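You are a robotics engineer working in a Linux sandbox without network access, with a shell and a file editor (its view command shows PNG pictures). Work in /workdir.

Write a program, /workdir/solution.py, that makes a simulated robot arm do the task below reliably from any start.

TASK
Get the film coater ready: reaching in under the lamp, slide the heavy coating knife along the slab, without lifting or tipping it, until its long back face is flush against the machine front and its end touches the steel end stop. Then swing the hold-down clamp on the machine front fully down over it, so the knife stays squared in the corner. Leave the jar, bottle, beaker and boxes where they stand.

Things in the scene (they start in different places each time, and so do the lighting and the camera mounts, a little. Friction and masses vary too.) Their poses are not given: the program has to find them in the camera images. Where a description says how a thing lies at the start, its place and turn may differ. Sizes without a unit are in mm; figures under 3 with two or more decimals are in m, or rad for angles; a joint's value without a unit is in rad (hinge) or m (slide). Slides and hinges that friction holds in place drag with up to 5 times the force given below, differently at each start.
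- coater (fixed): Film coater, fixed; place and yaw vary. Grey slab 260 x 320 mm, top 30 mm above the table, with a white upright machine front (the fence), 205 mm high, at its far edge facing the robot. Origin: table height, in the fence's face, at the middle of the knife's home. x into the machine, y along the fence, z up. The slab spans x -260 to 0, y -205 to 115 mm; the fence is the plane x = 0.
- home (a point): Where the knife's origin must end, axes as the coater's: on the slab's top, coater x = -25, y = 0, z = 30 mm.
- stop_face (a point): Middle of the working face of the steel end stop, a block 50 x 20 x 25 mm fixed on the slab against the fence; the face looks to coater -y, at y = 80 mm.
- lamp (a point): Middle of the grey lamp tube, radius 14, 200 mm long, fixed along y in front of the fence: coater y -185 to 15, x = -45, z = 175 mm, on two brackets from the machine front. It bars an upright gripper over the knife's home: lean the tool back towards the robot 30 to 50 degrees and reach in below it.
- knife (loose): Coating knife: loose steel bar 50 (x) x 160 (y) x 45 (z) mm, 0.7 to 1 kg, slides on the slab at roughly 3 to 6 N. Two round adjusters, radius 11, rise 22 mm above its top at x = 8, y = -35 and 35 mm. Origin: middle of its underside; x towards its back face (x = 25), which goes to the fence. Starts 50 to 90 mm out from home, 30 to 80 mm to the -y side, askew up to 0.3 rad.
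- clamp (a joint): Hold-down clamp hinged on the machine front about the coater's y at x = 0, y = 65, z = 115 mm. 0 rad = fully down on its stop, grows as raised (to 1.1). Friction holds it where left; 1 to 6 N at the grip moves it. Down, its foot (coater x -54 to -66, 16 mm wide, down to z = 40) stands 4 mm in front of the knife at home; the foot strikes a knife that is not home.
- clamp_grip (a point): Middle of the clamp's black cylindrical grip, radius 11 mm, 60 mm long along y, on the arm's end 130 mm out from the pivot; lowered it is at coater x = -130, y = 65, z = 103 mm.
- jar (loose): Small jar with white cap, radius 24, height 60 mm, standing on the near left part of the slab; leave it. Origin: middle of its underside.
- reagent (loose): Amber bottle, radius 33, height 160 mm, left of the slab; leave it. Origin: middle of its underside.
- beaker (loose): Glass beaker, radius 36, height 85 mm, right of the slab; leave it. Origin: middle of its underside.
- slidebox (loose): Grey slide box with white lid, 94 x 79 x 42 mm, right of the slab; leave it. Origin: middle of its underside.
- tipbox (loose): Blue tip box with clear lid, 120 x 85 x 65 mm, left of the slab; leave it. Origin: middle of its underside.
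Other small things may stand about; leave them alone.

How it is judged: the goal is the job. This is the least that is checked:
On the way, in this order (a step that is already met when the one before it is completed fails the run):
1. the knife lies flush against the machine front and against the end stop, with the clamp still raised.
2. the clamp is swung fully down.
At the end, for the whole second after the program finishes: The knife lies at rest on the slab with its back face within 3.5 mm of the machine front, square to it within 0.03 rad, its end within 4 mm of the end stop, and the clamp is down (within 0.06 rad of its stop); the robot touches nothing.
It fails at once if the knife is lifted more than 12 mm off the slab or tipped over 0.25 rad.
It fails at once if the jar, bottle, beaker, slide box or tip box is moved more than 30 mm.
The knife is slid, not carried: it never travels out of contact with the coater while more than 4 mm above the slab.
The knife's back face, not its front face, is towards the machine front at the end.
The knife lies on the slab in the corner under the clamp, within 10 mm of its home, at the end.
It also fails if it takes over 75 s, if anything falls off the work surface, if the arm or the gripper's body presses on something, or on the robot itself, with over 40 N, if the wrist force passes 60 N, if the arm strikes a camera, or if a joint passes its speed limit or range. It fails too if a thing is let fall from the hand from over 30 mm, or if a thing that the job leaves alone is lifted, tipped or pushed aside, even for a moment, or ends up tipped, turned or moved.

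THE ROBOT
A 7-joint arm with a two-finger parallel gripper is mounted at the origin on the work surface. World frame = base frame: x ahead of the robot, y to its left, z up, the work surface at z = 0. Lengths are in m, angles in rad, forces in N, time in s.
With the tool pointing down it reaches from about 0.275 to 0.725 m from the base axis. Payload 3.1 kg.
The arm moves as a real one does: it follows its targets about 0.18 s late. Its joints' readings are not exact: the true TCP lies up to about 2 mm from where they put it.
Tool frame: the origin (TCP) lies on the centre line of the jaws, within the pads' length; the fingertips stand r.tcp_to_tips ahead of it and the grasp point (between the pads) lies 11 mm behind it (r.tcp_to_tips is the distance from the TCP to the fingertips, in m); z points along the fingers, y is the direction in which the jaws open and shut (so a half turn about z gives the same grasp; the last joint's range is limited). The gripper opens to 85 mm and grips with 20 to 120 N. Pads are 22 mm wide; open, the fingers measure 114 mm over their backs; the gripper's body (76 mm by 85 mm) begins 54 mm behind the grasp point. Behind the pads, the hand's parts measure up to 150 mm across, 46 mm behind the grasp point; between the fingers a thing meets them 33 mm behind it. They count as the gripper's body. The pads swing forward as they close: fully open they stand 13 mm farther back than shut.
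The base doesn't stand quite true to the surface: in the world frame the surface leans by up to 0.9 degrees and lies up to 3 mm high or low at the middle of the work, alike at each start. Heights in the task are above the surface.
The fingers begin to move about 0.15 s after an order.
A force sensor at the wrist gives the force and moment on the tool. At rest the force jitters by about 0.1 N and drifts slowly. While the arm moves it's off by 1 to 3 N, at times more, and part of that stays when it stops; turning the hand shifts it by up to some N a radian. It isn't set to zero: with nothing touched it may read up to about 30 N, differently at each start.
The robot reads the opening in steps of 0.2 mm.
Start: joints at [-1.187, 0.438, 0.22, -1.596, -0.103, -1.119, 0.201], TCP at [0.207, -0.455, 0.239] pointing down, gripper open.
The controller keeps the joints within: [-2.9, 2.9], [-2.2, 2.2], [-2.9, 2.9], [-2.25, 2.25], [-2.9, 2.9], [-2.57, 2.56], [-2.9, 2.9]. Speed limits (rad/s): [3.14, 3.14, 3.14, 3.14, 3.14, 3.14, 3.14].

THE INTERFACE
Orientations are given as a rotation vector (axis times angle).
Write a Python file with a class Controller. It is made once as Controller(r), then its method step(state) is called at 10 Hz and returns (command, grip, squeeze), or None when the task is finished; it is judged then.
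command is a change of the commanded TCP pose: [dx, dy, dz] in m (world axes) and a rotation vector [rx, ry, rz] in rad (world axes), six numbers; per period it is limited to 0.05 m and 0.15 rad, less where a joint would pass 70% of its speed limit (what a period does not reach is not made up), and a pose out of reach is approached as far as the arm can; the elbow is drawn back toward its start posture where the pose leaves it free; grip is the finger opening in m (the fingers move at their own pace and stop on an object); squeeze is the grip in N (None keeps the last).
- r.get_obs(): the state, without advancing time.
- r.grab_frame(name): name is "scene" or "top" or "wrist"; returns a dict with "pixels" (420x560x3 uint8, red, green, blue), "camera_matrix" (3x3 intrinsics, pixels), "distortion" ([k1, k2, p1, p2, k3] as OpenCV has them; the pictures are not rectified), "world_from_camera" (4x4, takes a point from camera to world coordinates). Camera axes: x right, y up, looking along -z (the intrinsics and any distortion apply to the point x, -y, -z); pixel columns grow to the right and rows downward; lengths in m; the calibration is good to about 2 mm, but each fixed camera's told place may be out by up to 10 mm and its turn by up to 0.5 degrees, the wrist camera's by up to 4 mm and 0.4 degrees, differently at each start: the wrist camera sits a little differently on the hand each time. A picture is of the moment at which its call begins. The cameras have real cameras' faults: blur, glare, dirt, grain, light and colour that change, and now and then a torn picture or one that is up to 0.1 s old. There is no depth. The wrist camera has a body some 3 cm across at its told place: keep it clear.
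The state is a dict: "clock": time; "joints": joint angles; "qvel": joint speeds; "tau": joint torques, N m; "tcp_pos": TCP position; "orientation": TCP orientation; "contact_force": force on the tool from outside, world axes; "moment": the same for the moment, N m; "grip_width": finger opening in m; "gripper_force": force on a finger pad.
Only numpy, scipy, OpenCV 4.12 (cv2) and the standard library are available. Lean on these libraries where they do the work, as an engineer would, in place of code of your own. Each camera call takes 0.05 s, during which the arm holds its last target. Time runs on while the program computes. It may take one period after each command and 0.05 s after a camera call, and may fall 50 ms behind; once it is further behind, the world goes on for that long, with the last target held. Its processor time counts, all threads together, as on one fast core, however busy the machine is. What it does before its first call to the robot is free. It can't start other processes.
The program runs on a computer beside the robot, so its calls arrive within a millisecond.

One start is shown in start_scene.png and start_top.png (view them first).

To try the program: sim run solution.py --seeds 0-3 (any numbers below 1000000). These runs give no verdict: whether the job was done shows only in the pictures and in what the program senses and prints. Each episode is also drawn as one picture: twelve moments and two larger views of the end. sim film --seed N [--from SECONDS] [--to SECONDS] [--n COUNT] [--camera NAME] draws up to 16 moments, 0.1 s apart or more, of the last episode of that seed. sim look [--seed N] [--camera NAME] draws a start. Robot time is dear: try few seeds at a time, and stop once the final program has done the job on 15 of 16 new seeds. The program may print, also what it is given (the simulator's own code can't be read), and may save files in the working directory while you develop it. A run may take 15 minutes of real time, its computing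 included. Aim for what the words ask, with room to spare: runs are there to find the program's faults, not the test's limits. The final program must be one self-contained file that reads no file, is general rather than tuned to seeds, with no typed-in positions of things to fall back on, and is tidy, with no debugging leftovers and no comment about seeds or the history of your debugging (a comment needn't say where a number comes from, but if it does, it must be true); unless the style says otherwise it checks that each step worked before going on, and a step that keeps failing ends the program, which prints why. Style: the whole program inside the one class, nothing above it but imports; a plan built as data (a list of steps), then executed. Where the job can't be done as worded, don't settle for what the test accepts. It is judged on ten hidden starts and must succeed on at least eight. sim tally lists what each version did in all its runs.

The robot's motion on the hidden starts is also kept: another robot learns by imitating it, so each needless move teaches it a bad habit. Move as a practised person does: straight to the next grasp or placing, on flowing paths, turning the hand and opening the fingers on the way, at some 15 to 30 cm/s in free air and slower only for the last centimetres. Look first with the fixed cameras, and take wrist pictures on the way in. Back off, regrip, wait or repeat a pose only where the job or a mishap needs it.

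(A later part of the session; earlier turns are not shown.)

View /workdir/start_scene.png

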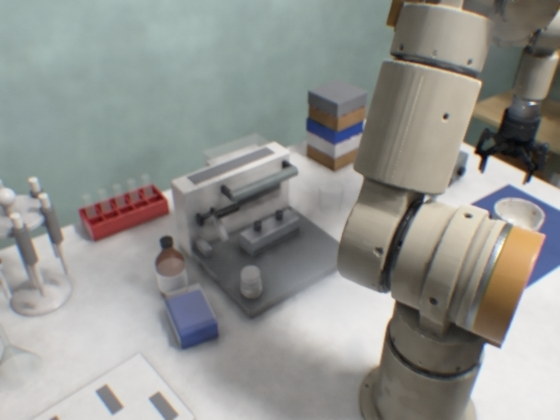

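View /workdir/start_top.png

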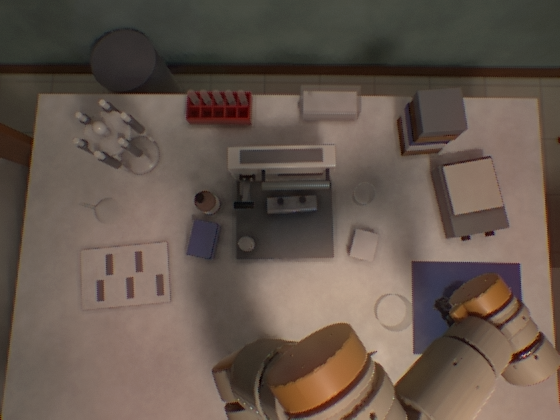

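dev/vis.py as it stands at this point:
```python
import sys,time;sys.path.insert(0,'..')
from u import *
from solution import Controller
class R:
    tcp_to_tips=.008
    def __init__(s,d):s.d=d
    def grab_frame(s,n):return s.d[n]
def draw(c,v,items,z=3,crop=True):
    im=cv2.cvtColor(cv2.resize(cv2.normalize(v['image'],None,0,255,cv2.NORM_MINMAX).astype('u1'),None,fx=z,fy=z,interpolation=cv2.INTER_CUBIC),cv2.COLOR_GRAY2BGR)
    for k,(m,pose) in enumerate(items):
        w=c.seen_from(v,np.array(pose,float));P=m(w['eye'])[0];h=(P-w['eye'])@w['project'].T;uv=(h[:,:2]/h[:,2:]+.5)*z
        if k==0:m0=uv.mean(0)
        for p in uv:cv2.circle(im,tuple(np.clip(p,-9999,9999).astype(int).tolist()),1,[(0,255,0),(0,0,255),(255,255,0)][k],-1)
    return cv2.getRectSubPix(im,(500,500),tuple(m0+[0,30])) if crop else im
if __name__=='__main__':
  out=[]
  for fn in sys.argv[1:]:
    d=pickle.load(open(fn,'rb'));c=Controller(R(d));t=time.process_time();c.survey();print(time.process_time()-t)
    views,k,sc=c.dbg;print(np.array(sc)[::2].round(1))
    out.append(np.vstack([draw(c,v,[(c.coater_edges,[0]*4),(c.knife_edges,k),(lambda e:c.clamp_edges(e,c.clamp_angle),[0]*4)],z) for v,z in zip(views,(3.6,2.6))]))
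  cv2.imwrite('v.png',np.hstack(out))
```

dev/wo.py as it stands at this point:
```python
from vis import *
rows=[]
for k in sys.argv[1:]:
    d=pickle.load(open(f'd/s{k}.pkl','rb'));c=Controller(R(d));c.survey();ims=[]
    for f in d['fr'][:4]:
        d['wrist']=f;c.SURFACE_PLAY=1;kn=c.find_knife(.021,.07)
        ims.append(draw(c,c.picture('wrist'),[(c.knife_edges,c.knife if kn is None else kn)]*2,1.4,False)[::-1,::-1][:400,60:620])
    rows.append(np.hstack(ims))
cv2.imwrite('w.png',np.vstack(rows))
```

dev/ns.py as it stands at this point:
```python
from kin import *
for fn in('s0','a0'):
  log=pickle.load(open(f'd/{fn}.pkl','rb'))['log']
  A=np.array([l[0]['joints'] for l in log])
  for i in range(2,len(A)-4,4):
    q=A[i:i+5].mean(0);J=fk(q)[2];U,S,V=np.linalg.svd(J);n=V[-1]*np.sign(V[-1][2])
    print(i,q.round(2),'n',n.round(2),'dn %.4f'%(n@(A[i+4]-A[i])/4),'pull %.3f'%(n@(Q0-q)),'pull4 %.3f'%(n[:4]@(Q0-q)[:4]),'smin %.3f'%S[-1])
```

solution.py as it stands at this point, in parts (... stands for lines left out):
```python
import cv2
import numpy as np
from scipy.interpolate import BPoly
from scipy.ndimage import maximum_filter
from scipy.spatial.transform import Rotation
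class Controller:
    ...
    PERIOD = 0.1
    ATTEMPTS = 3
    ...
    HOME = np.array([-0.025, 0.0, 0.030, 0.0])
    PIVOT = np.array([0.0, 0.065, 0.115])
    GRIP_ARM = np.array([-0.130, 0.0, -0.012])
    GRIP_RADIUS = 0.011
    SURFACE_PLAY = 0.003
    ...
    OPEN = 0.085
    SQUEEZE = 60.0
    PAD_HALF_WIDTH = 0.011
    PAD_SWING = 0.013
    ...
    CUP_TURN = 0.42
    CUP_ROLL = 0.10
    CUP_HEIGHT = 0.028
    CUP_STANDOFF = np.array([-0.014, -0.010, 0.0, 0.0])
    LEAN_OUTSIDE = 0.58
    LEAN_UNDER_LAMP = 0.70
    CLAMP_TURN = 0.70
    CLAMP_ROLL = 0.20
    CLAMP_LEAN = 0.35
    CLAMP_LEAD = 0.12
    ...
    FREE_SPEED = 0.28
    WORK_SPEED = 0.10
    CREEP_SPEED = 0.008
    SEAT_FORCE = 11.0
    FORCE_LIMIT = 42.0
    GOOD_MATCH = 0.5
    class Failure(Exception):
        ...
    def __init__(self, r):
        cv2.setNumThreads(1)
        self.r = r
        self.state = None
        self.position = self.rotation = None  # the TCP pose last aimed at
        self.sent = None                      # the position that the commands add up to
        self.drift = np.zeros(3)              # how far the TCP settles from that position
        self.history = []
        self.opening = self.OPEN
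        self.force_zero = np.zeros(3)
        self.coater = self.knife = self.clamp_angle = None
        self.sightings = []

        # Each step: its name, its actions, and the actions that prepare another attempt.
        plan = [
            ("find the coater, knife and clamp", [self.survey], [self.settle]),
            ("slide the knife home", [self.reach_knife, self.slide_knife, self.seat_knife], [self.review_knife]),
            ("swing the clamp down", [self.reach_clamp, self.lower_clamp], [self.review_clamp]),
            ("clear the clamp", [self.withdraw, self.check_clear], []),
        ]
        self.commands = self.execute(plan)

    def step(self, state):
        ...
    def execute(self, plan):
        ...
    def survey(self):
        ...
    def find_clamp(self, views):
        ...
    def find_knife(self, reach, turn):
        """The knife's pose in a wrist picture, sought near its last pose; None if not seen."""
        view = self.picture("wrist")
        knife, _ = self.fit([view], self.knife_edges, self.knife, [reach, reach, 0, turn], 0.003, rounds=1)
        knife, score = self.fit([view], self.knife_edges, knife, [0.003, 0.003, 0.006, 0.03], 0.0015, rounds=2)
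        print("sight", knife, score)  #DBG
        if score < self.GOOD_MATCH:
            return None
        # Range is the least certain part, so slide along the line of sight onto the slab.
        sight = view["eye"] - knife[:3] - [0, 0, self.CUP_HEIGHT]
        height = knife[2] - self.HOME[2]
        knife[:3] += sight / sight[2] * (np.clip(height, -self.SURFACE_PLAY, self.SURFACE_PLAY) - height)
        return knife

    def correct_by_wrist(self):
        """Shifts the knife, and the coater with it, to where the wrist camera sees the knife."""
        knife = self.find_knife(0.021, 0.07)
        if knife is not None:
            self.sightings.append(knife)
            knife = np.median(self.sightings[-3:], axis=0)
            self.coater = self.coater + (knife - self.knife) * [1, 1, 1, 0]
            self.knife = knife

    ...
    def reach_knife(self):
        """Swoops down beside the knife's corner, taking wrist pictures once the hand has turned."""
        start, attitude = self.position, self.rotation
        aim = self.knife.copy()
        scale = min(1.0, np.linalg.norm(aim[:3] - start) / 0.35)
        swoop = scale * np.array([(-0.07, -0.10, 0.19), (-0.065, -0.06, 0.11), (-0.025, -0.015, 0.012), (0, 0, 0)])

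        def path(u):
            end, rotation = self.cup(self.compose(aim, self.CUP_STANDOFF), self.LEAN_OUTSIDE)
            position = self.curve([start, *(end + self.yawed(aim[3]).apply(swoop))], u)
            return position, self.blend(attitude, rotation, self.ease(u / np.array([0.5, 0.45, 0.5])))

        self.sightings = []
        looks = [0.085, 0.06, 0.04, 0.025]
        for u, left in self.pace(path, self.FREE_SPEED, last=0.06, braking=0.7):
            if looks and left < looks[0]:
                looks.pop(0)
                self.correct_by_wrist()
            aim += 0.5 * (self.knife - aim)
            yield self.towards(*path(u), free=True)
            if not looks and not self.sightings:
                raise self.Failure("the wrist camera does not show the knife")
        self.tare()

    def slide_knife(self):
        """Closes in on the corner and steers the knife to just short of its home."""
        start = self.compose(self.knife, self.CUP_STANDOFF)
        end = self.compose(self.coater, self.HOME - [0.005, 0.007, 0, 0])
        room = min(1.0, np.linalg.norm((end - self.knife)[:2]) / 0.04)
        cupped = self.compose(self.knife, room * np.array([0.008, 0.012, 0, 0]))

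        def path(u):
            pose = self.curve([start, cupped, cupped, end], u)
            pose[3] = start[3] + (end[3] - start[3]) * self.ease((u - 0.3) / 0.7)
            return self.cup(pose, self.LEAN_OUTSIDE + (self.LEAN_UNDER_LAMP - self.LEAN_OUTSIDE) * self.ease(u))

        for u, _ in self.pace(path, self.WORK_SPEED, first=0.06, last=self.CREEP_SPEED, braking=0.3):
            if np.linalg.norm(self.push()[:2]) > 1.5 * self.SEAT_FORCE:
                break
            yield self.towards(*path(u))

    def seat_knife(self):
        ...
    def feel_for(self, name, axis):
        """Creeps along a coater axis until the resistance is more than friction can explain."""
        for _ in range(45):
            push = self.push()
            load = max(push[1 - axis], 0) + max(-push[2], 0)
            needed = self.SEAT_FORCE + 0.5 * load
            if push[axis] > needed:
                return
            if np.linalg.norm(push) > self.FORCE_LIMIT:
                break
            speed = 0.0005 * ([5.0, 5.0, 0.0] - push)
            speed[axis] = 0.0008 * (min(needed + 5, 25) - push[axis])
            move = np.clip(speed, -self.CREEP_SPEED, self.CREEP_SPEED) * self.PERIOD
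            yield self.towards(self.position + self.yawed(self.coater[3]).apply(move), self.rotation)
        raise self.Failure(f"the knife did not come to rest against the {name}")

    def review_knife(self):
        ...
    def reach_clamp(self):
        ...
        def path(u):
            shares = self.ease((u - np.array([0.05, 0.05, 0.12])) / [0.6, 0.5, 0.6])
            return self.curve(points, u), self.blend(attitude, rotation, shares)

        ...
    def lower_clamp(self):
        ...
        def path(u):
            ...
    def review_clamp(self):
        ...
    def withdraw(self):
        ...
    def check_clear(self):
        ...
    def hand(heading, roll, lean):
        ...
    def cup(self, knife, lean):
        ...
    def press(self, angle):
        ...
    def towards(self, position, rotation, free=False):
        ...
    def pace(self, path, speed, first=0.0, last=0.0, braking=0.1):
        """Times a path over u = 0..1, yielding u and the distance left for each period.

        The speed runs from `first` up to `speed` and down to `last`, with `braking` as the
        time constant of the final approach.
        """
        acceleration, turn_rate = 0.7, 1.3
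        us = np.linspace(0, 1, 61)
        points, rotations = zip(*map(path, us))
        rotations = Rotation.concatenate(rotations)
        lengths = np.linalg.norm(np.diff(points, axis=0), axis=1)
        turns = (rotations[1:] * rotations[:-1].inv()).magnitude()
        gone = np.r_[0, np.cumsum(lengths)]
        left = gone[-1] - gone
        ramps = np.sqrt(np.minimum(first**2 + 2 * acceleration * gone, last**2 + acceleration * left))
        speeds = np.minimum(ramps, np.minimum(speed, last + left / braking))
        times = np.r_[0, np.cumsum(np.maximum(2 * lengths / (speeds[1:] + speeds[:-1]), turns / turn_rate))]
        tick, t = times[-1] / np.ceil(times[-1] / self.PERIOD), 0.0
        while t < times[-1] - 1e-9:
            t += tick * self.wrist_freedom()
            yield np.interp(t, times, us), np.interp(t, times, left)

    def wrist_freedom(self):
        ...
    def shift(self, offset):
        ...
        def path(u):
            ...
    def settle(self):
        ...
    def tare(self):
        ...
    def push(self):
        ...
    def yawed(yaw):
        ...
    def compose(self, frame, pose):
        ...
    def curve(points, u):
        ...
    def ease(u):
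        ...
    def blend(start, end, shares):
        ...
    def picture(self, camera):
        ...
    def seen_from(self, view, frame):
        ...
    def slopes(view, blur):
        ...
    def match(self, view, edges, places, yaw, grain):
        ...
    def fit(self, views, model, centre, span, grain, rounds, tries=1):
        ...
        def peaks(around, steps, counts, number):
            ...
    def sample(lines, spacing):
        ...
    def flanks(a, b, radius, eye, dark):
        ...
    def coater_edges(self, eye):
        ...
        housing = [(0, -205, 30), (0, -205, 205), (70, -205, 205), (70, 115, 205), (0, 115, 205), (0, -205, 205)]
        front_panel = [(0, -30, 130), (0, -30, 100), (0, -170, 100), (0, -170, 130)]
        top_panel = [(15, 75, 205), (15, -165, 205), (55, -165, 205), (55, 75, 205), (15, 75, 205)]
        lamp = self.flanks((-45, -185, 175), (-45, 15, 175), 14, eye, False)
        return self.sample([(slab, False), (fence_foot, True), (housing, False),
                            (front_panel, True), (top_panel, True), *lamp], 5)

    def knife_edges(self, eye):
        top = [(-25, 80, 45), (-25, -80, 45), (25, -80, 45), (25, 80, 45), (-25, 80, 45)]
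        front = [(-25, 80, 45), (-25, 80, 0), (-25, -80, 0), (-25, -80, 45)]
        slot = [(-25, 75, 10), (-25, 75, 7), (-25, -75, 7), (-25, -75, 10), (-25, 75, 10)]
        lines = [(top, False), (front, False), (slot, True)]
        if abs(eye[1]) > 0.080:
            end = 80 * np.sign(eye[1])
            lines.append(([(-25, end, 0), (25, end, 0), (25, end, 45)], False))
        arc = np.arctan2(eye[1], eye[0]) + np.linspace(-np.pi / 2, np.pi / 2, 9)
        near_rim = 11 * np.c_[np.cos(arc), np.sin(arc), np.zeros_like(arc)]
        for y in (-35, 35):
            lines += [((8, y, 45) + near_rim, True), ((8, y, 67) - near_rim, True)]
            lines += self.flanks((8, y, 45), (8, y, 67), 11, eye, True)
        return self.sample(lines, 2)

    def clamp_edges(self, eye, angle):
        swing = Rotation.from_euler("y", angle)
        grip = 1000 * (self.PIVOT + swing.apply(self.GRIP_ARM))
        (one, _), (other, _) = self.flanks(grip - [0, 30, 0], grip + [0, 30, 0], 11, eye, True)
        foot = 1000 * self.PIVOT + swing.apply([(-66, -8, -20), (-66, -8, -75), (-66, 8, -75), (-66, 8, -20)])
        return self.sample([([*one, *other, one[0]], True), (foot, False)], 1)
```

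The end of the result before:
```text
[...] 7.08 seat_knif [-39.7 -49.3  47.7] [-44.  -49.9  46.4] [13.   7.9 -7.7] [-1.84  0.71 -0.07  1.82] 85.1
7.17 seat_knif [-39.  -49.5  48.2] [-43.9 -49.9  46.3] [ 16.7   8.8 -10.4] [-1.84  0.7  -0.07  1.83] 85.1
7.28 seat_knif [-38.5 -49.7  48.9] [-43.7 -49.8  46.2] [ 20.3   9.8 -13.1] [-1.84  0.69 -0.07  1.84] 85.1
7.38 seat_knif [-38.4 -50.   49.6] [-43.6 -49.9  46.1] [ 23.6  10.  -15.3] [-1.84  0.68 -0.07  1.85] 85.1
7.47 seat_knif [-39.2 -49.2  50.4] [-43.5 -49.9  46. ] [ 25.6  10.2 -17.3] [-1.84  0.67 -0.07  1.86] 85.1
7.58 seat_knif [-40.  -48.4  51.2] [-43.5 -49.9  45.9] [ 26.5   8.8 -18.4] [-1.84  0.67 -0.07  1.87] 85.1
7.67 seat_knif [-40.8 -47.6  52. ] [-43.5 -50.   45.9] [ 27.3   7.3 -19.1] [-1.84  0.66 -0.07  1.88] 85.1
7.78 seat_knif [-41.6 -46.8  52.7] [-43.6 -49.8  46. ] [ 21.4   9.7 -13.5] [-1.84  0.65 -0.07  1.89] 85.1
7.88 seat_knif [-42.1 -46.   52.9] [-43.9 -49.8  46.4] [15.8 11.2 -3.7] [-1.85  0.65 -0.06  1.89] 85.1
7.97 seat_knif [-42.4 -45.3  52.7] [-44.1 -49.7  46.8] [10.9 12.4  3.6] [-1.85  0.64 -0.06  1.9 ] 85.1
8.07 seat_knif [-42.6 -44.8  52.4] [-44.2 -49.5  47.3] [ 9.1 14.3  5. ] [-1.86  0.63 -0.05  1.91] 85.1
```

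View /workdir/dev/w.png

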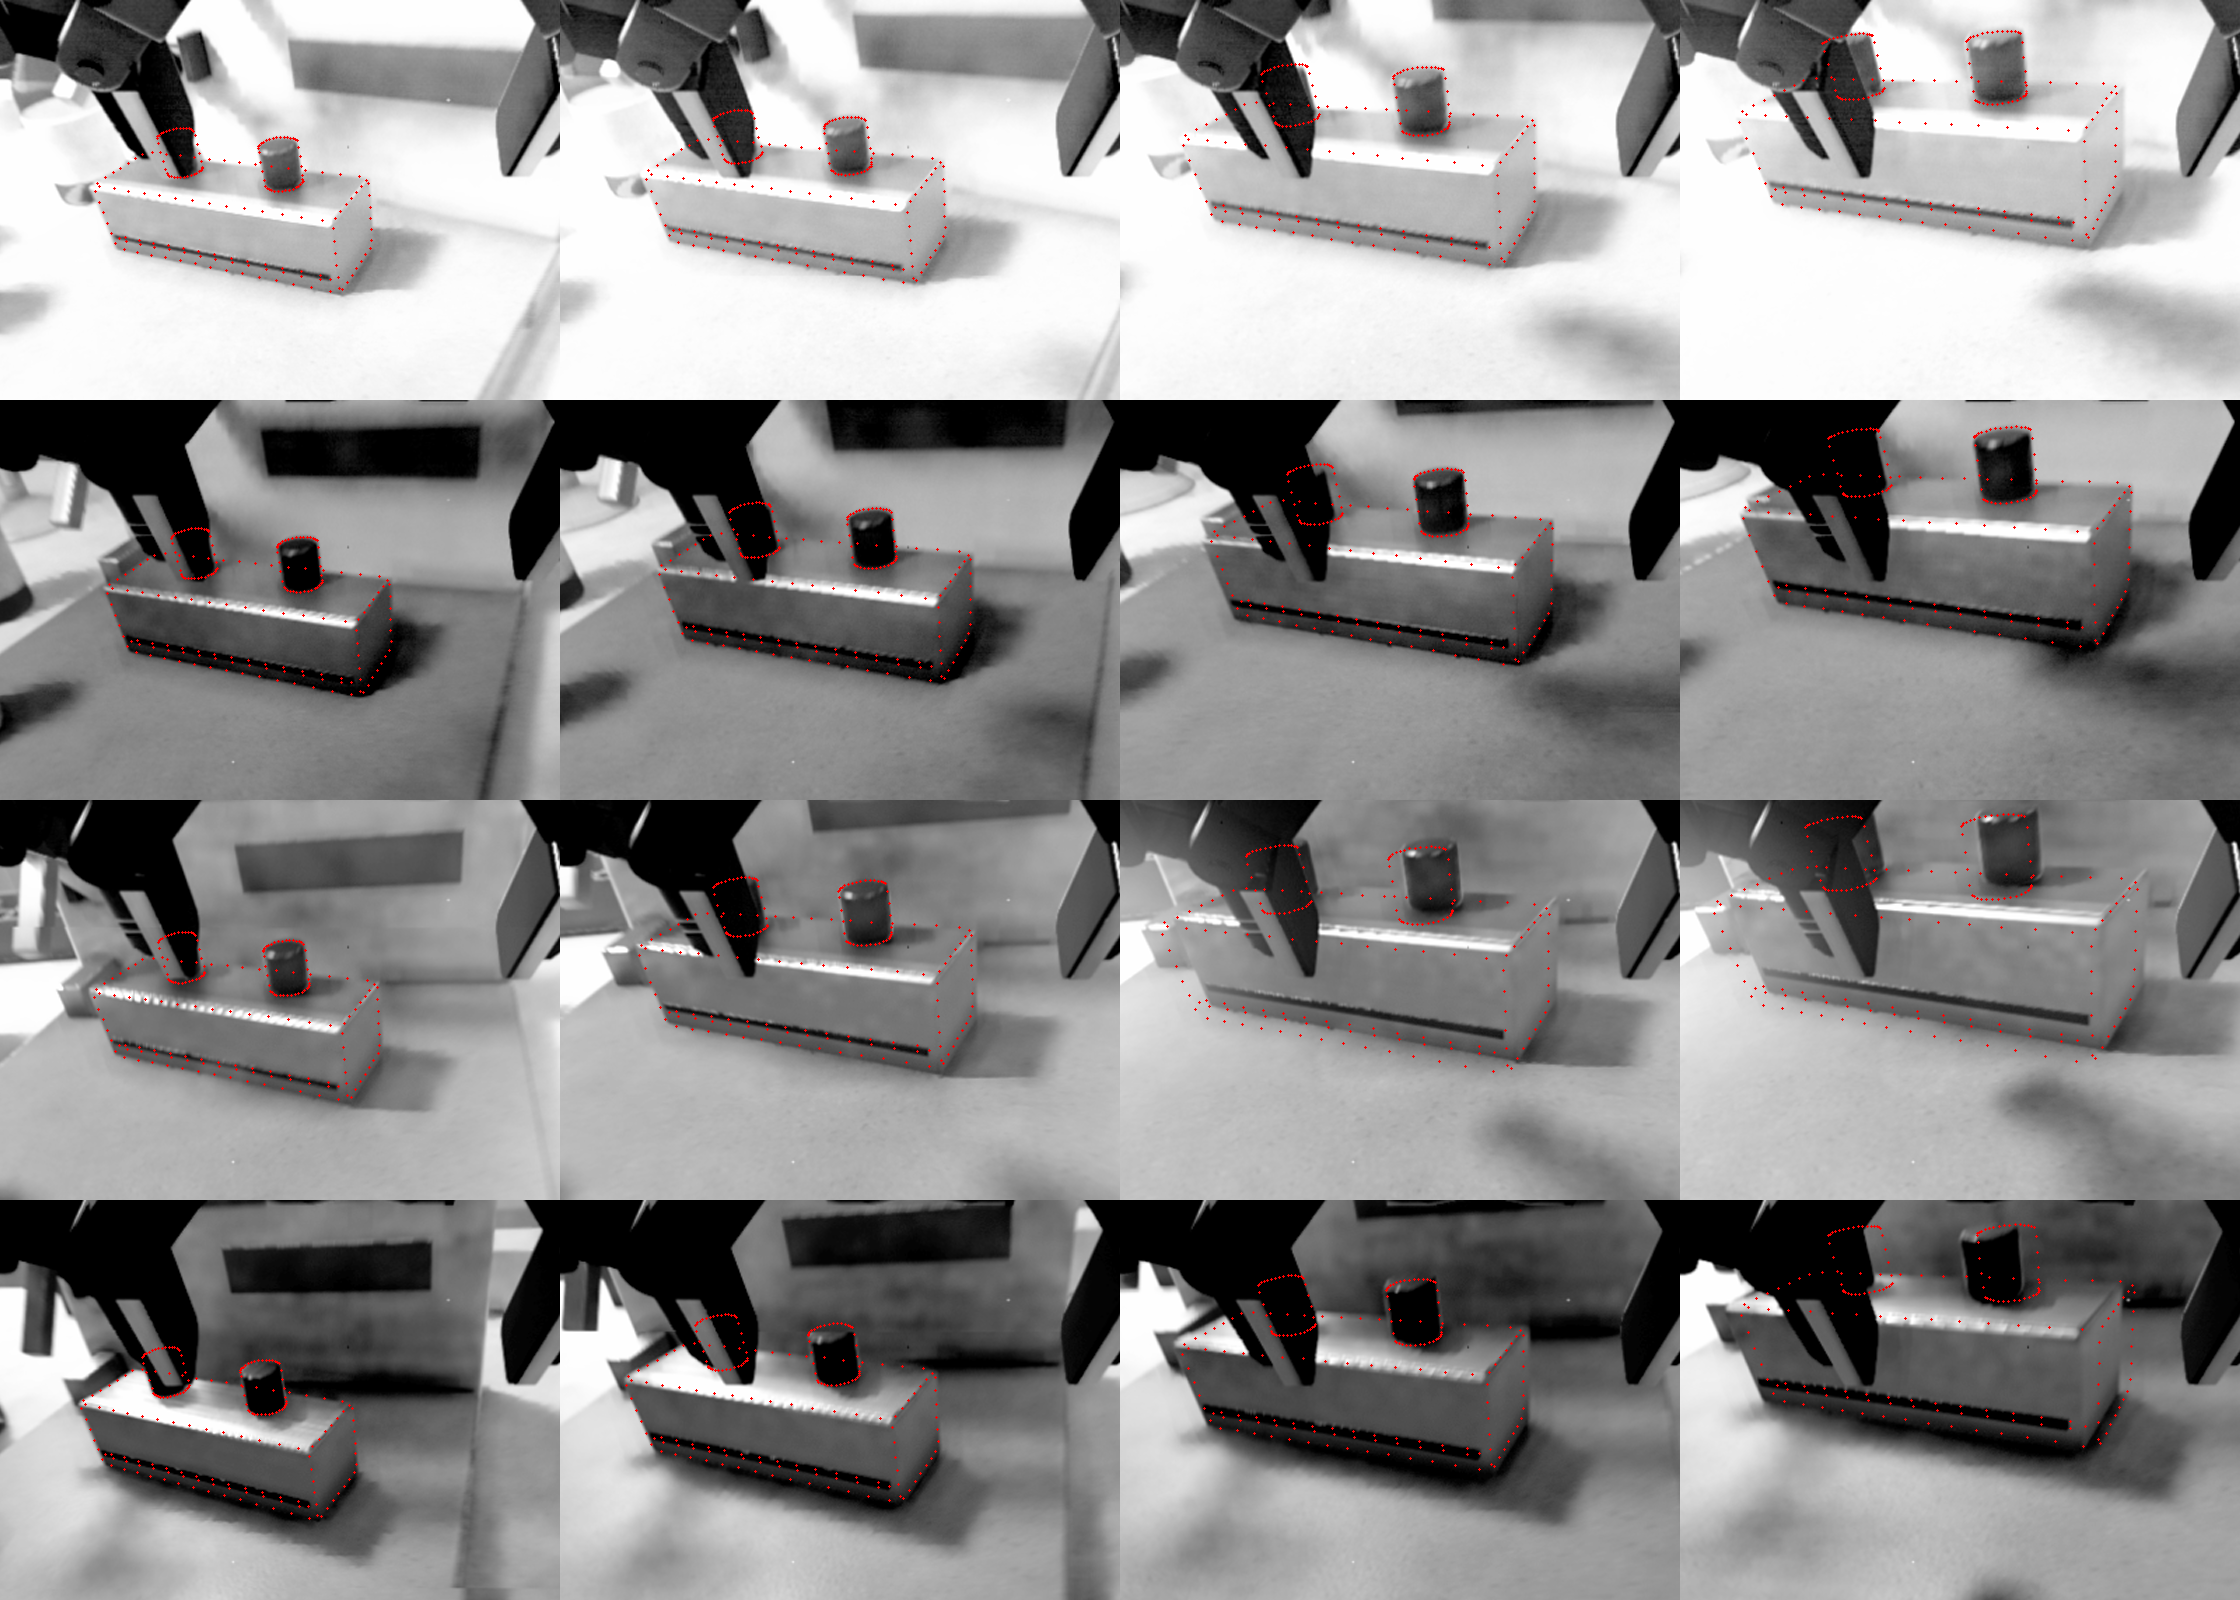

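```bash
cd /workdir/dev; cat > cal.py <<'E'
from vis import *
import io,contextlib
from scipy.optimize import minimize
from scipy.spatial.transform import Rotation as Rot
from scipy.ndimage import map_coordinates as mc
F=[]
with contextlib.redirect_stdout(io.StringIO()):
  for fn,idx in [(f'a{k}',(11,17)) for k in range(4)]+[(f's{k}',(0,1,2)) for k in range(4)]:
    d=pickle.load(open(f'd/{fn}.pkl','rb'));c=Controller(R(d));c.survey();c.SURFACE_PLAY=1;c.GOOD_MATCH=0;k=None
    for i in idx:
        d['wrist']=d['fr'][i]
        if k is None:k=c.find_knife(.021,.07)
        F.append([fn,c.picture('wrist'),k.copy()])
def model(eye,m):
    r,za,L,H,xf,xb,s0,s1,sl,zb=m[:10]
    top=[(xf,L,H),(xf,-L,H),(xb,-L,H),(xb,L,H),(xf,L,H)];front=[(-25,L,H),(-25,L,zb),(-25,-L,zb),(-25,-L,H)]
    lines=[(top,False),(front,False),([(-25,sl,s1),(-25,sl,s0),(-25,-sl,s0),(-25,-sl,s1),(-25,sl,s1)],True)]
    if eye[1]<-.08:lines.append(([(-25,-L,zb),(xb,-L,zb),(xb,-L,H)],False))
    arc=np.arctan2(eye[1],eye[0])+np.linspace(-np.pi/2,np.pi/2,9);n=r*np.c_[np.cos(arc),np.sin(arc),0*arc]
    for y in(-35,35): lines+=[((8,y,45)+n,True),((8,y,za)-n,True)]+c.flanks((8,y,45),(8,y,za),r,eye,True)
    P=[];T=[];S=[]
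    for C,s in lines:
        C=np.array(C,float);a,b=C[:-1],C[1:];u=(np.arange(8)+.5)/8 if len(C)<9 else np.array([.5])
        P.append((a[:,None]+(b-a)[:,None]*u[:,None]).reshape(-1,3));T.append(np.repeat(b-a,len(u),0));S+=[s]*len(T[-1])
    return np.vstack(P)/1e3,np.vstack(T),np.array(S)
def score(v,k,e,tilt,blur):
    M=(Rot.from_rotvec([tilt[0]/200,tilt[1]/200,0])*Rot.from_rotvec([0,0,k[3]])).as_matrix()
    def pr(P):h=(P@M.T+k[:3]-v['eye'])@v['project'].T;return h[:,:2]/h[:,2:]
    uv=pr(e[0]);t=pr(e[0]+e[1]*1e-6)-uv;t/=np.linalg.norm(t,axis=1)[:,None];g=c.slopes(v,blur)
    gx,gy=(mc(g[...,i],uv.T[::-1],order=1) for i in(0,1));a=gy*t[:,0]-gx*t[:,1]
    return (np.where(e[2],a,abs(a))-.5*abs(gx*t[:,0]+gy*t[:,1])).mean()
m=np.array([11,67,80,45,-25,25,7,10,75,0,0,0.])
for blur in(2.5,2,1.5,1.5,1.2,1.2):
    for f in F:
        e=model(c.seen_from(f[1],f[2])['eye'],m);s=f[1]['eye']-f[2][:3]-[0,0,.03];s/=np.linalg.norm(s);a=np.cross(s,[0,0,1]);B=np.eye(4)*.01;B[:3,:3]=np.c_[3*s,a,np.cross(s,a)]/1e3
        r=minimize(lambda x:-score(f[1],f[2]+B@x,e,m[10:],blur),np.zeros(4),method='Nelder-Mead',options=dict(initial_simplex=np.r_[np.zeros((1,4)),np.eye(4)],xatol=.03,fatol=1e-3));f[2]=f[2]+B@r.x
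    for j in range(12):
        D=np.arange(-1.5,1.6,.25);sc=[np.mean([score(f[1],f[2],model(c.seen_from(f[1],f[2])['eye'],mm),mm[10:],blur) for f in F]) for mm in m+np.outer(D,np.eye(12)[j])];m[j]+=D[np.argmax(sc)]
    print(blur,m,max(sc))
for f in F:print(f[0],f[2])
E
python3 cal.py
```

```text
2.5 [ 10.5   66.75  80.    43.5  -25.5   25.75   6.75  11.5   75.75  -0.5    1.    -0.5 ] 0.9202843556095626
2 [ 10.25  66.75  80.    43.25 -25.5   25.75   7.25  12.    76.25  -0.5    1.25  -0.5 ] 0.9545986324875534
1.5 [ 10.25  66.5   80.    43.25 -25.5   25.75   7.5   12.    76.25  -0.5    1.25  -0.25] 0.9459224226669602
1.5 [ 10.25  66.5   79.75  43.25 -25.5   25.75   7.75  12.    76.25  -0.5    1.25  -0.25] 0.9470883082467886
1.2 [ 10.25  66.5   79.75  43.25 -25.5   25.5    7.75  12.    76.25  -0.5    1.25   0.  ] 0.9204396872378707
1.2 [ 10.25  66.5   79.75  43.25 -25.5   25.5    7.75  12.    76.25  -0.25   1.25   0.  ] 0.9208040678015885
a0 [ 0.5849 -0.0856  0.027   0.0156]
a0 [ 0.5851 -0.0863  0.0288  0.0112]
a1 [ 0.5028 -0.0642  0.0296 -0.1591]
a1 [ 0.5015 -0.0665  0.0304 -0.1649]
a2 [ 0.5927 -0.0594  0.0228 -0.3754]
a2 [ 0.5917 -0.0596  0.026  -0.3793]
a3 [0.5381 0.0219 0.0259 0.1001]
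a3 [0.5389 0.0224 0.0266 0.1004]
s0 [ 0.5901 -0.0807  0.0304  0.0164]
s0 [ 0.5931 -0.0782  0.0267  0.0161]
s0 [ 0.5899 -0.081   0.0316  0.0188]
s1 [0.5459 0.0204 0.0286 0.1087]
s1 [0.5459 0.0203 0.0291 0.1104]
s1 [0.5486 0.0215 0.0261 0.1093]
s2 [ 0.5982 -0.056   0.0297 -0.3645]
s2 [ 0.5962 -0.0569  0.0318 -0.368 ]
s2 [ 0.5959 -0.0572  0.0324 -0.3696]
s3 [ 0.5103 -0.0591  0.0236 -0.168 ]
s3 [ 0.5034 -0.0641  0.0313 -0.1629]
s3 [ 0.5037 -0.0645  0.0315 -0.167 ]
```

```bash
cd /workdir; python3 - <<'E'
s=open('solution.py').read()
def rep(a,b):
    global s
    assert s.count(a)==1,a
    s=s.replace(a,b)
a=s.index("    def knife_edges");b=s.index("    def clamp_edges")
s=s[:a]+'''    def knife_edges(self, eye):
        """The knife as it looks: rounded edges and knurling lie a little inside its stated size."""
        rim, radius = 43.3, 10.3
        top = [(-25, 80, rim), (-25, -80, rim), (25, -80, rim), (25, 80, rim), (-25, 80, rim)]
        front = [(-25, 80, rim), (-25, 80, 0), (-25, -80, 0), (-25, -80, rim)]
        slot = [(-25, 76, 12), (-25, 76, 8), (-25, -76, 8), (-25, -76, 12), (-25, 76, 12)]
        lines = [(top, False), (front, False), (slot, True)]
        if abs(eye[1]) > 0.080:
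            end = 80 * np.sign(eye[1])
            lines.append(([(-25, end, 0), (25, end, 0), (25, end, rim)], False))
        arc = np.arctan2(eye[1], eye[0]) + np.linspace(-np.pi / 2, np.pi / 2, 9)
        near_half = radius * np.c_[np.cos(arc), np.sin(arc), np.zeros_like(arc)]
        for y in (-35, 35):
            base, head = (8, y, 45), (8, y, 66.5)
            lines += [(base + near_half, True), (head - near_half, True), *self.flanks(base, head, radius, eye, True)]
        return self.sample(lines, 2)

'''+s[b:]
a=s.index("        knife, _ = self.fit([view]");b=s.index('        print("sight"')
s=s[:a]+'''        knife, score = self.fit([view], self.knife_edges, self.knife, [reach, reach, 0.006, turn],
                                0.003, rounds=4, tries=4)
'''+s[b:]
rep("self.find_knife(0.021, 0.07)","self.find_knife(0.021, 0.035)")
rep("self.sightings[-3:]","self.sightings")
rep("[0.085, 0.06, 0.04, 0.025]","[0.10, 0.075, 0.055, 0.035]")
rep('''            load = max(push[1 - axis], 0) + max(-push[2], 0)
            needed = self.SEAT_FORCE + 0.5 * load
''','''            needed = self.SEAT_FORCE + 0.6 * max(push[1 - axis], 0)
''')
a=s.index("        times = np.r_[0, np.cumsum(np.maximum");b=s.index("    def shift")
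s=s[:a]+'''        durations = np.maximum(2 * lengths / (speeds[1:] + speeds[:-1]), turns / turn_rate)
        efforts = np.maximum(lengths / self.FREE_SPEED, turns / turn_rate) / durations
        times = np.r_[0, np.cumsum(durations)]
        tick, t = times[-1] / np.ceil(times[-1] / self.PERIOD), 0.0
        while t < times[-1] - 1e-9:
            t += tick * min(1.0, self.wrist_freedom() / np.interp(t, times[:-1], efforts))
            yield np.interp(t, times, us), np.interp(t, times, left)

    def wrist_freedom(self):
        """The share of full speed allowed: less near a straight wrist turned side-on, where joints race."""
        turn, bend = (self.state["joints"] + 0.25 * self.state["qvel"])[4:6]
        return np.clip(np.hypot(bend, 0.6 * np.cos(turn)) ** 2 / 0.25, 0.22, 1.0)

'''+s[b:]
rep("[0.005, 0.007, 0, 0]","[0.006, 0.008, 0, 0]")
open('solution.py','w').write(s)
e=open('dev/emu.py').read()
e=e.replace("OV=eval","G=[(g[0],round(.015+(g[1]-.015)*.75+.13*g[2],3))+g[2:] for g in G]\nOV=eval").replace("(160,7)","(400,7)")
open('dev/emu.py','w').write(e)
E
cd dev; export OMP_NUM_THREADS=1; time python3 wo.py 0 1 2 3 | grep -E "sight|knife";python3 emu.py | grep "^(" | grep -E "dq|lim|err|all"
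```

```text
knife [-0.081  -0.036   0.03    0.1432] 0.82093894 [ 0.5868 -0.0898  0.03   -0.0089]
sight [ 0.59   -0.0813  0.0304  0.0135] 0.91383004
sight [ 0.5929 -0.0788  0.0266  0.0135] 0.80939853
sight [ 0.5895 -0.0816  0.0319  0.0179] 0.76097107
sight [ 0.5897 -0.0819  0.0319  0.0269] 0.69274753
knife [-0.102  -0.059   0.03   -0.0597] 0.81893885 [0.5377 0.0222 0.03   0.0818]
sight [0.5461 0.0203 0.0281 0.0997] 0.9136303
sight [0.5453 0.0195 0.0293 0.0997] 0.94253397
sight [0.5488 0.0213 0.0259 0.0997] 0.86639774
sight [0.544  0.0178 0.0311 0.0997] 0.79868686
knife [-0.089  -0.047   0.03   -0.2506] 0.8106785 [ 0.5905 -0.0538  0.03   -0.3825]
sight [ 0.5976 -0.0564  0.03   -0.3736] 0.7442154
sight [ 0.5965 -0.0571  0.0315 -0.3736] 0.783886
sight [ 0.5965 -0.0575  0.0319 -0.3736] 0.65814847
sight [ 0.5974 -0.0577  0.0315 -0.3691] 0.5638775
knife [-0.112 -0.061  0.03  -0.179] 0.761952 [ 0.5082 -0.0708  0.03   -0.1511]
sight [ 0.5101 -0.0595  0.0236 -0.1735] 0.7683068
sight [ 0.5039 -0.0644  0.0307 -0.169 ] 0.62049484
sight [ 0.5056 -0.0644  0.03   -0.1601] 0.61028093
sight [ 0.5057 -0.0641  0.0304 -0.1556] 0.61013556
('reach_knife', '-dq*100') -29.8 p5 -18.6 med -13.2 (0.609, 0.059, -0.136, 0.051, 0.041, -0.218, 0.997)
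('reach_knife', 'lim*100') 0.0 p5 5.6 med 31.8 (0.636, 0.059, -0.096, 0.07, 0.031, -0.202, 1.042)
('reach_knife', '-err') -9.6 p5 -0.0 med -0.0 (0.609, 0.059, -0.136, 0.051, 0.041, -0.218, 0.997)
('slide_knife', '-dq*100') -26.1 p5 -13.7 med -6.9 (0.631, 0.051, -0.152, 0.057, 0.042, 0.139, 0.863)
('slide_knife', 'lim*100') 2.7 p5 16.1 med 29.1 (0.632, 0.029, -0.154, 0.055, 0.043, 0.222, 0.761)
('slide_knife', '-err') -0.1 p5 -0.0 med -0.0 (0.67, 0.013, -0.156, 0.083, 0.061, 0.064, 1.018)
('seat_knife', '-dq*100') -4.6 p5 -3.7 med -2.3 (0.667, 0.057, -0.139, 0.08, 0.041, 0.217, 0.606)
('seat_knife', 'lim*100') 7.7 p5 28.5 med 42.0 (0.632, 0.029, -0.154, 0.055, 0.043, 0.222, 0.761)
('seat_knife', '-err') -0.0 p5 -0.0 med -0.0 (0.684, 0.041, -0.083, 0.085, 0.033, -0.098, 0.675)
('reach_clamp', '-dq*100') -31.3 p5 -26.9 med -15.2 (0.616, 0.058, -0.153, 0.09, 0.045, -0.023, 0.873)
('reach_clamp', 'lim*100') 0.0 p5 15.1 med 30.9 (0.632, 0.029, -0.154, 0.055, 0.043, 0.222, 0.761)
('reach_clamp', '-err') -51.7 p5 -0.0 med -0.0 (0.632, 0.029, -0.154, 0.055, 0.043, 0.222, 0.761)
('lower_clamp', '-dq*100') -4.2 p5 -3.9 med -3.2 (0.689, 0.01, -0.05, 0.09, 0.046, -0.19, 1.04)
('lower_clamp', 'lim*100') 16.4 p5 27.7 med 42.0 (0.671, 0.052, -0.137, 0.073, 0.057, 0.205, 0.838)
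('lower_clamp', '-err') -0.0 p5 -0.0 med -0.0 (0.679, 0.011, 0.145, 0.089, 0.06, 0.245, 0.779)
('withdraw', '-dq*100') -2.9 p5 -2.8 med -2.5 (0.608, 0.078, 0.02, 0.053, 0.046, 0.286, 0.63)
('withdraw', '-err') -0.0 p5 -0.0 med -0.0 (0.607, 0.011, -0.154, 0.065, 0.046, -0.252, 0.992)
('all', '-t') -11.1 p5 -10.5 med -9.8 (0.665, 0.067, -0.019, 0.088, 0.055, -0.045, 0.91)

real	0m3.043s
user	0m2.611s
sys	0m0.219s
```

```bash
cd /workdir/dev; export OMP_NUM_THREADS=1; cat >> emu.py <<'E'
print('( bad',[(g,round(min(v for k,v in x.items() if k[1]=='-err'))) for g,x in zip(G,r) if min(v for k,v in x.items() if k[1]=='-err')<-4])
E
cp ../solution.py keep.py
python3 emu.py | grep "^(" | grep -E "bad"
sed -i 's/np.array(\[0.05, 0.05, 0.12\])) \/ \[0.6, 0.5, 0.6\]/np.array([0.05, 0.03, 0.0])) \/ [0.7, 0.5, 0.6]/' ../solution.py; python3 emu.py | grep "^(" | grep -E "reach_clamp|bad"
python3 emu.py LEAN_OUTSIDE=.62 LEAN_UNDER_LAMP=.68 | grep "^(" | grep -E "dq|bad|body-lamp"
```

```text
( bad [((0.632, 0.029, -0.154, 0.055, 0.043, 0.222, 0.761), -52), ((0.609, 0.059, -0.136, 0.051, 0.041, -0.218, 0.997), -10), ((0.632, 0.041, -0.1, 0.065, 0.063, 0.248, 1.006), -21), ((0.607, 0.011, -0.154, 0.065, 0.046, -0.252, 0.992), -9), ((0.608, 0.078, 0.02, 0.053, 0.046, 0.286, 0.63), -19), ((0.639, 0.054, -0.115, 0.084, 0.05, -0.185, 1.092), -4)]
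('reach_clamp', '-dq*100') -33.5 p5 -25.6 med -15.2 (0.616, 0.058, -0.153, 0.09, 0.045, -0.023, 0.873)
('reach_clamp', 'lim*100') 0.5 p5 23.2 med 36.0 (0.632, 0.029, -0.154, 0.055, 0.043, 0.222, 0.761)
('reach_clamp', '-err') -0.0 p5 -0.0 med -0.0 (0.613, 0.019, -0.034, 0.055, 0.034, -0.018, 0.668)
('reach_clamp', '-q6*100') -29.0 p5 0.1 med 25.8 (0.632, 0.029, -0.154, 0.055, 0.043, 0.222, 0.761)
('reach_clamp', 'fing-lamp') 21.0 p5 22.0 med 32.9 (0.672, -0.005, 0.137, 0.063, 0.059, -0.238, 1.098)
('reach_clamp', 'fing-fence') 16.0 p5 16.0 med 16.1 (0.66, 0.04, -0.116, 0.053, 0.053, -0.114, 0.602)
('reach_clamp', 'fing-slab') 10.8 p5 10.8 med 10.8 (0.66, 0.04, -0.116, 0.053, 0.053, -0.114, 0.602)
('reach_clamp', 'fing-clamp') 5.7 p5 5.8 med 7.0 (0.672, -0.005, 0.137, 0.063, 0.059, -0.238, 1.098)
('reach_clamp', 'fing-knife') 1.6 p5 1.6 med 1.6 (0.66, 0.04, -0.116, 0.053, 0.053, -0.114, 0.602)
('reach_clamp', 'knuck-lamp') 17.8 p5 18.4 med 23.5 (0.666, 0.012, -0.136, 0.06, 0.059, -0.063, 1.096)
('reach_clamp', 'knuck-knife') 15.5 p5 15.5 med 15.6 (0.66, 0.04, -0.116, 0.053, 0.053, -0.114, 0.602)
('reach_clamp', 'body-lamp') 14.9 p5 14.9 med 15.0 (0.66, 0.04, -0.116, 0.053, 0.053, -0.114, 0.602)
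( bad [((0.609, 0.059, -0.136, 0.051, 0.041, -0.218, 0.997), -10), ((0.607, 0.011, -0.154, 0.065, 0.046, -0.252, 0.992), -9), ((0.639, 0.054, -0.115, 0.084, 0.05, -0.185, 1.092), -4)]
('reach_knife', '-dq*100') -34.6 p5 -22.2 med -13.3 (0.609, 0.059, -0.136, 0.051, 0.041, -0.218, 0.997)
('slide_knife', '-dq*100') -20.2 p5 -11.9 med -5.5 (0.632, 0.041, -0.1, 0.065, 0.063, 0.248, 1.006)
('slide_knife', 'body-lamp') 15.9 p5 15.9 med 15.9 (0.688, 0.032, -0.001, 0.057, 0.064, -0.109, 0.955)
('seat_knife', '-dq*100') -5.0 p5 -3.7 med -2.4 (0.671, 0.052, -0.137, 0.073, 0.057, 0.205, 0.838)
('seat_knife', 'body-lamp') 11.1 p5 11.1 med 11.1 (0.608, 0.014, 0.117, 0.055, 0.03, -0.011, 0.824)
('reach_clamp', '-dq*100') -30.4 p5 -23.5 med -14.4 (0.609, 0.059, -0.136, 0.051, 0.041, -0.218, 0.997)
('reach_clamp', 'body-lamp') 12.9 p5 12.9 med 12.9 (0.66, 0.04, -0.116, 0.053, 0.053, -0.114, 0.602)
('lower_clamp', '-dq*100') -4.4 p5 -4.1 med -3.4 (0.689, 0.01, -0.05, 0.09, 0.046, -0.19, 1.04)
('withdraw', '-dq*100') -2.8 p5 -2.7 med -2.5 (0.605, -0.032, 0.057, 0.059, 0.063, -0.174, 0.798)
( bad [((0.636, 0.059, -0.096, 0.07, 0.031, -0.202, 1.042), -7), ((0.621, 0.034, -0.153, 0.065, 0.054, -0.17, 0.778), -6), ((0.651, 0.034, -0.059, 0.086, 0.043, -0.296, 0.961), -5), ((0.65, 0.043, -0.105, 0.084, 0.074, -0.255, 0.605), -5), ((0.612, 0.055, -0.026, 0.066, 0.037, -0.232, 0.861), -5), ((0.609, 0.059, -0.136, 0.051, 0.041, -0.218, 0.997), -14), ((0.613, 0.006, -0.159, 0.079, 0.048, -0.142, 1.076), -5), ((0.607, 0.011, -0.154, 0.065, 0.046, -0.252, 0.992), -15), ((0.616, 0.058, -0.153, 0.09, 0.045, -0.023, 0.873), -5), ((0.639, 0.054, -0.115, 0.084, 0.05, -0.185, 1.092), -8), ((0.618, 0.037, -0.141, 0.052, 0.034, -0.195, 0.975), -7)]
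```

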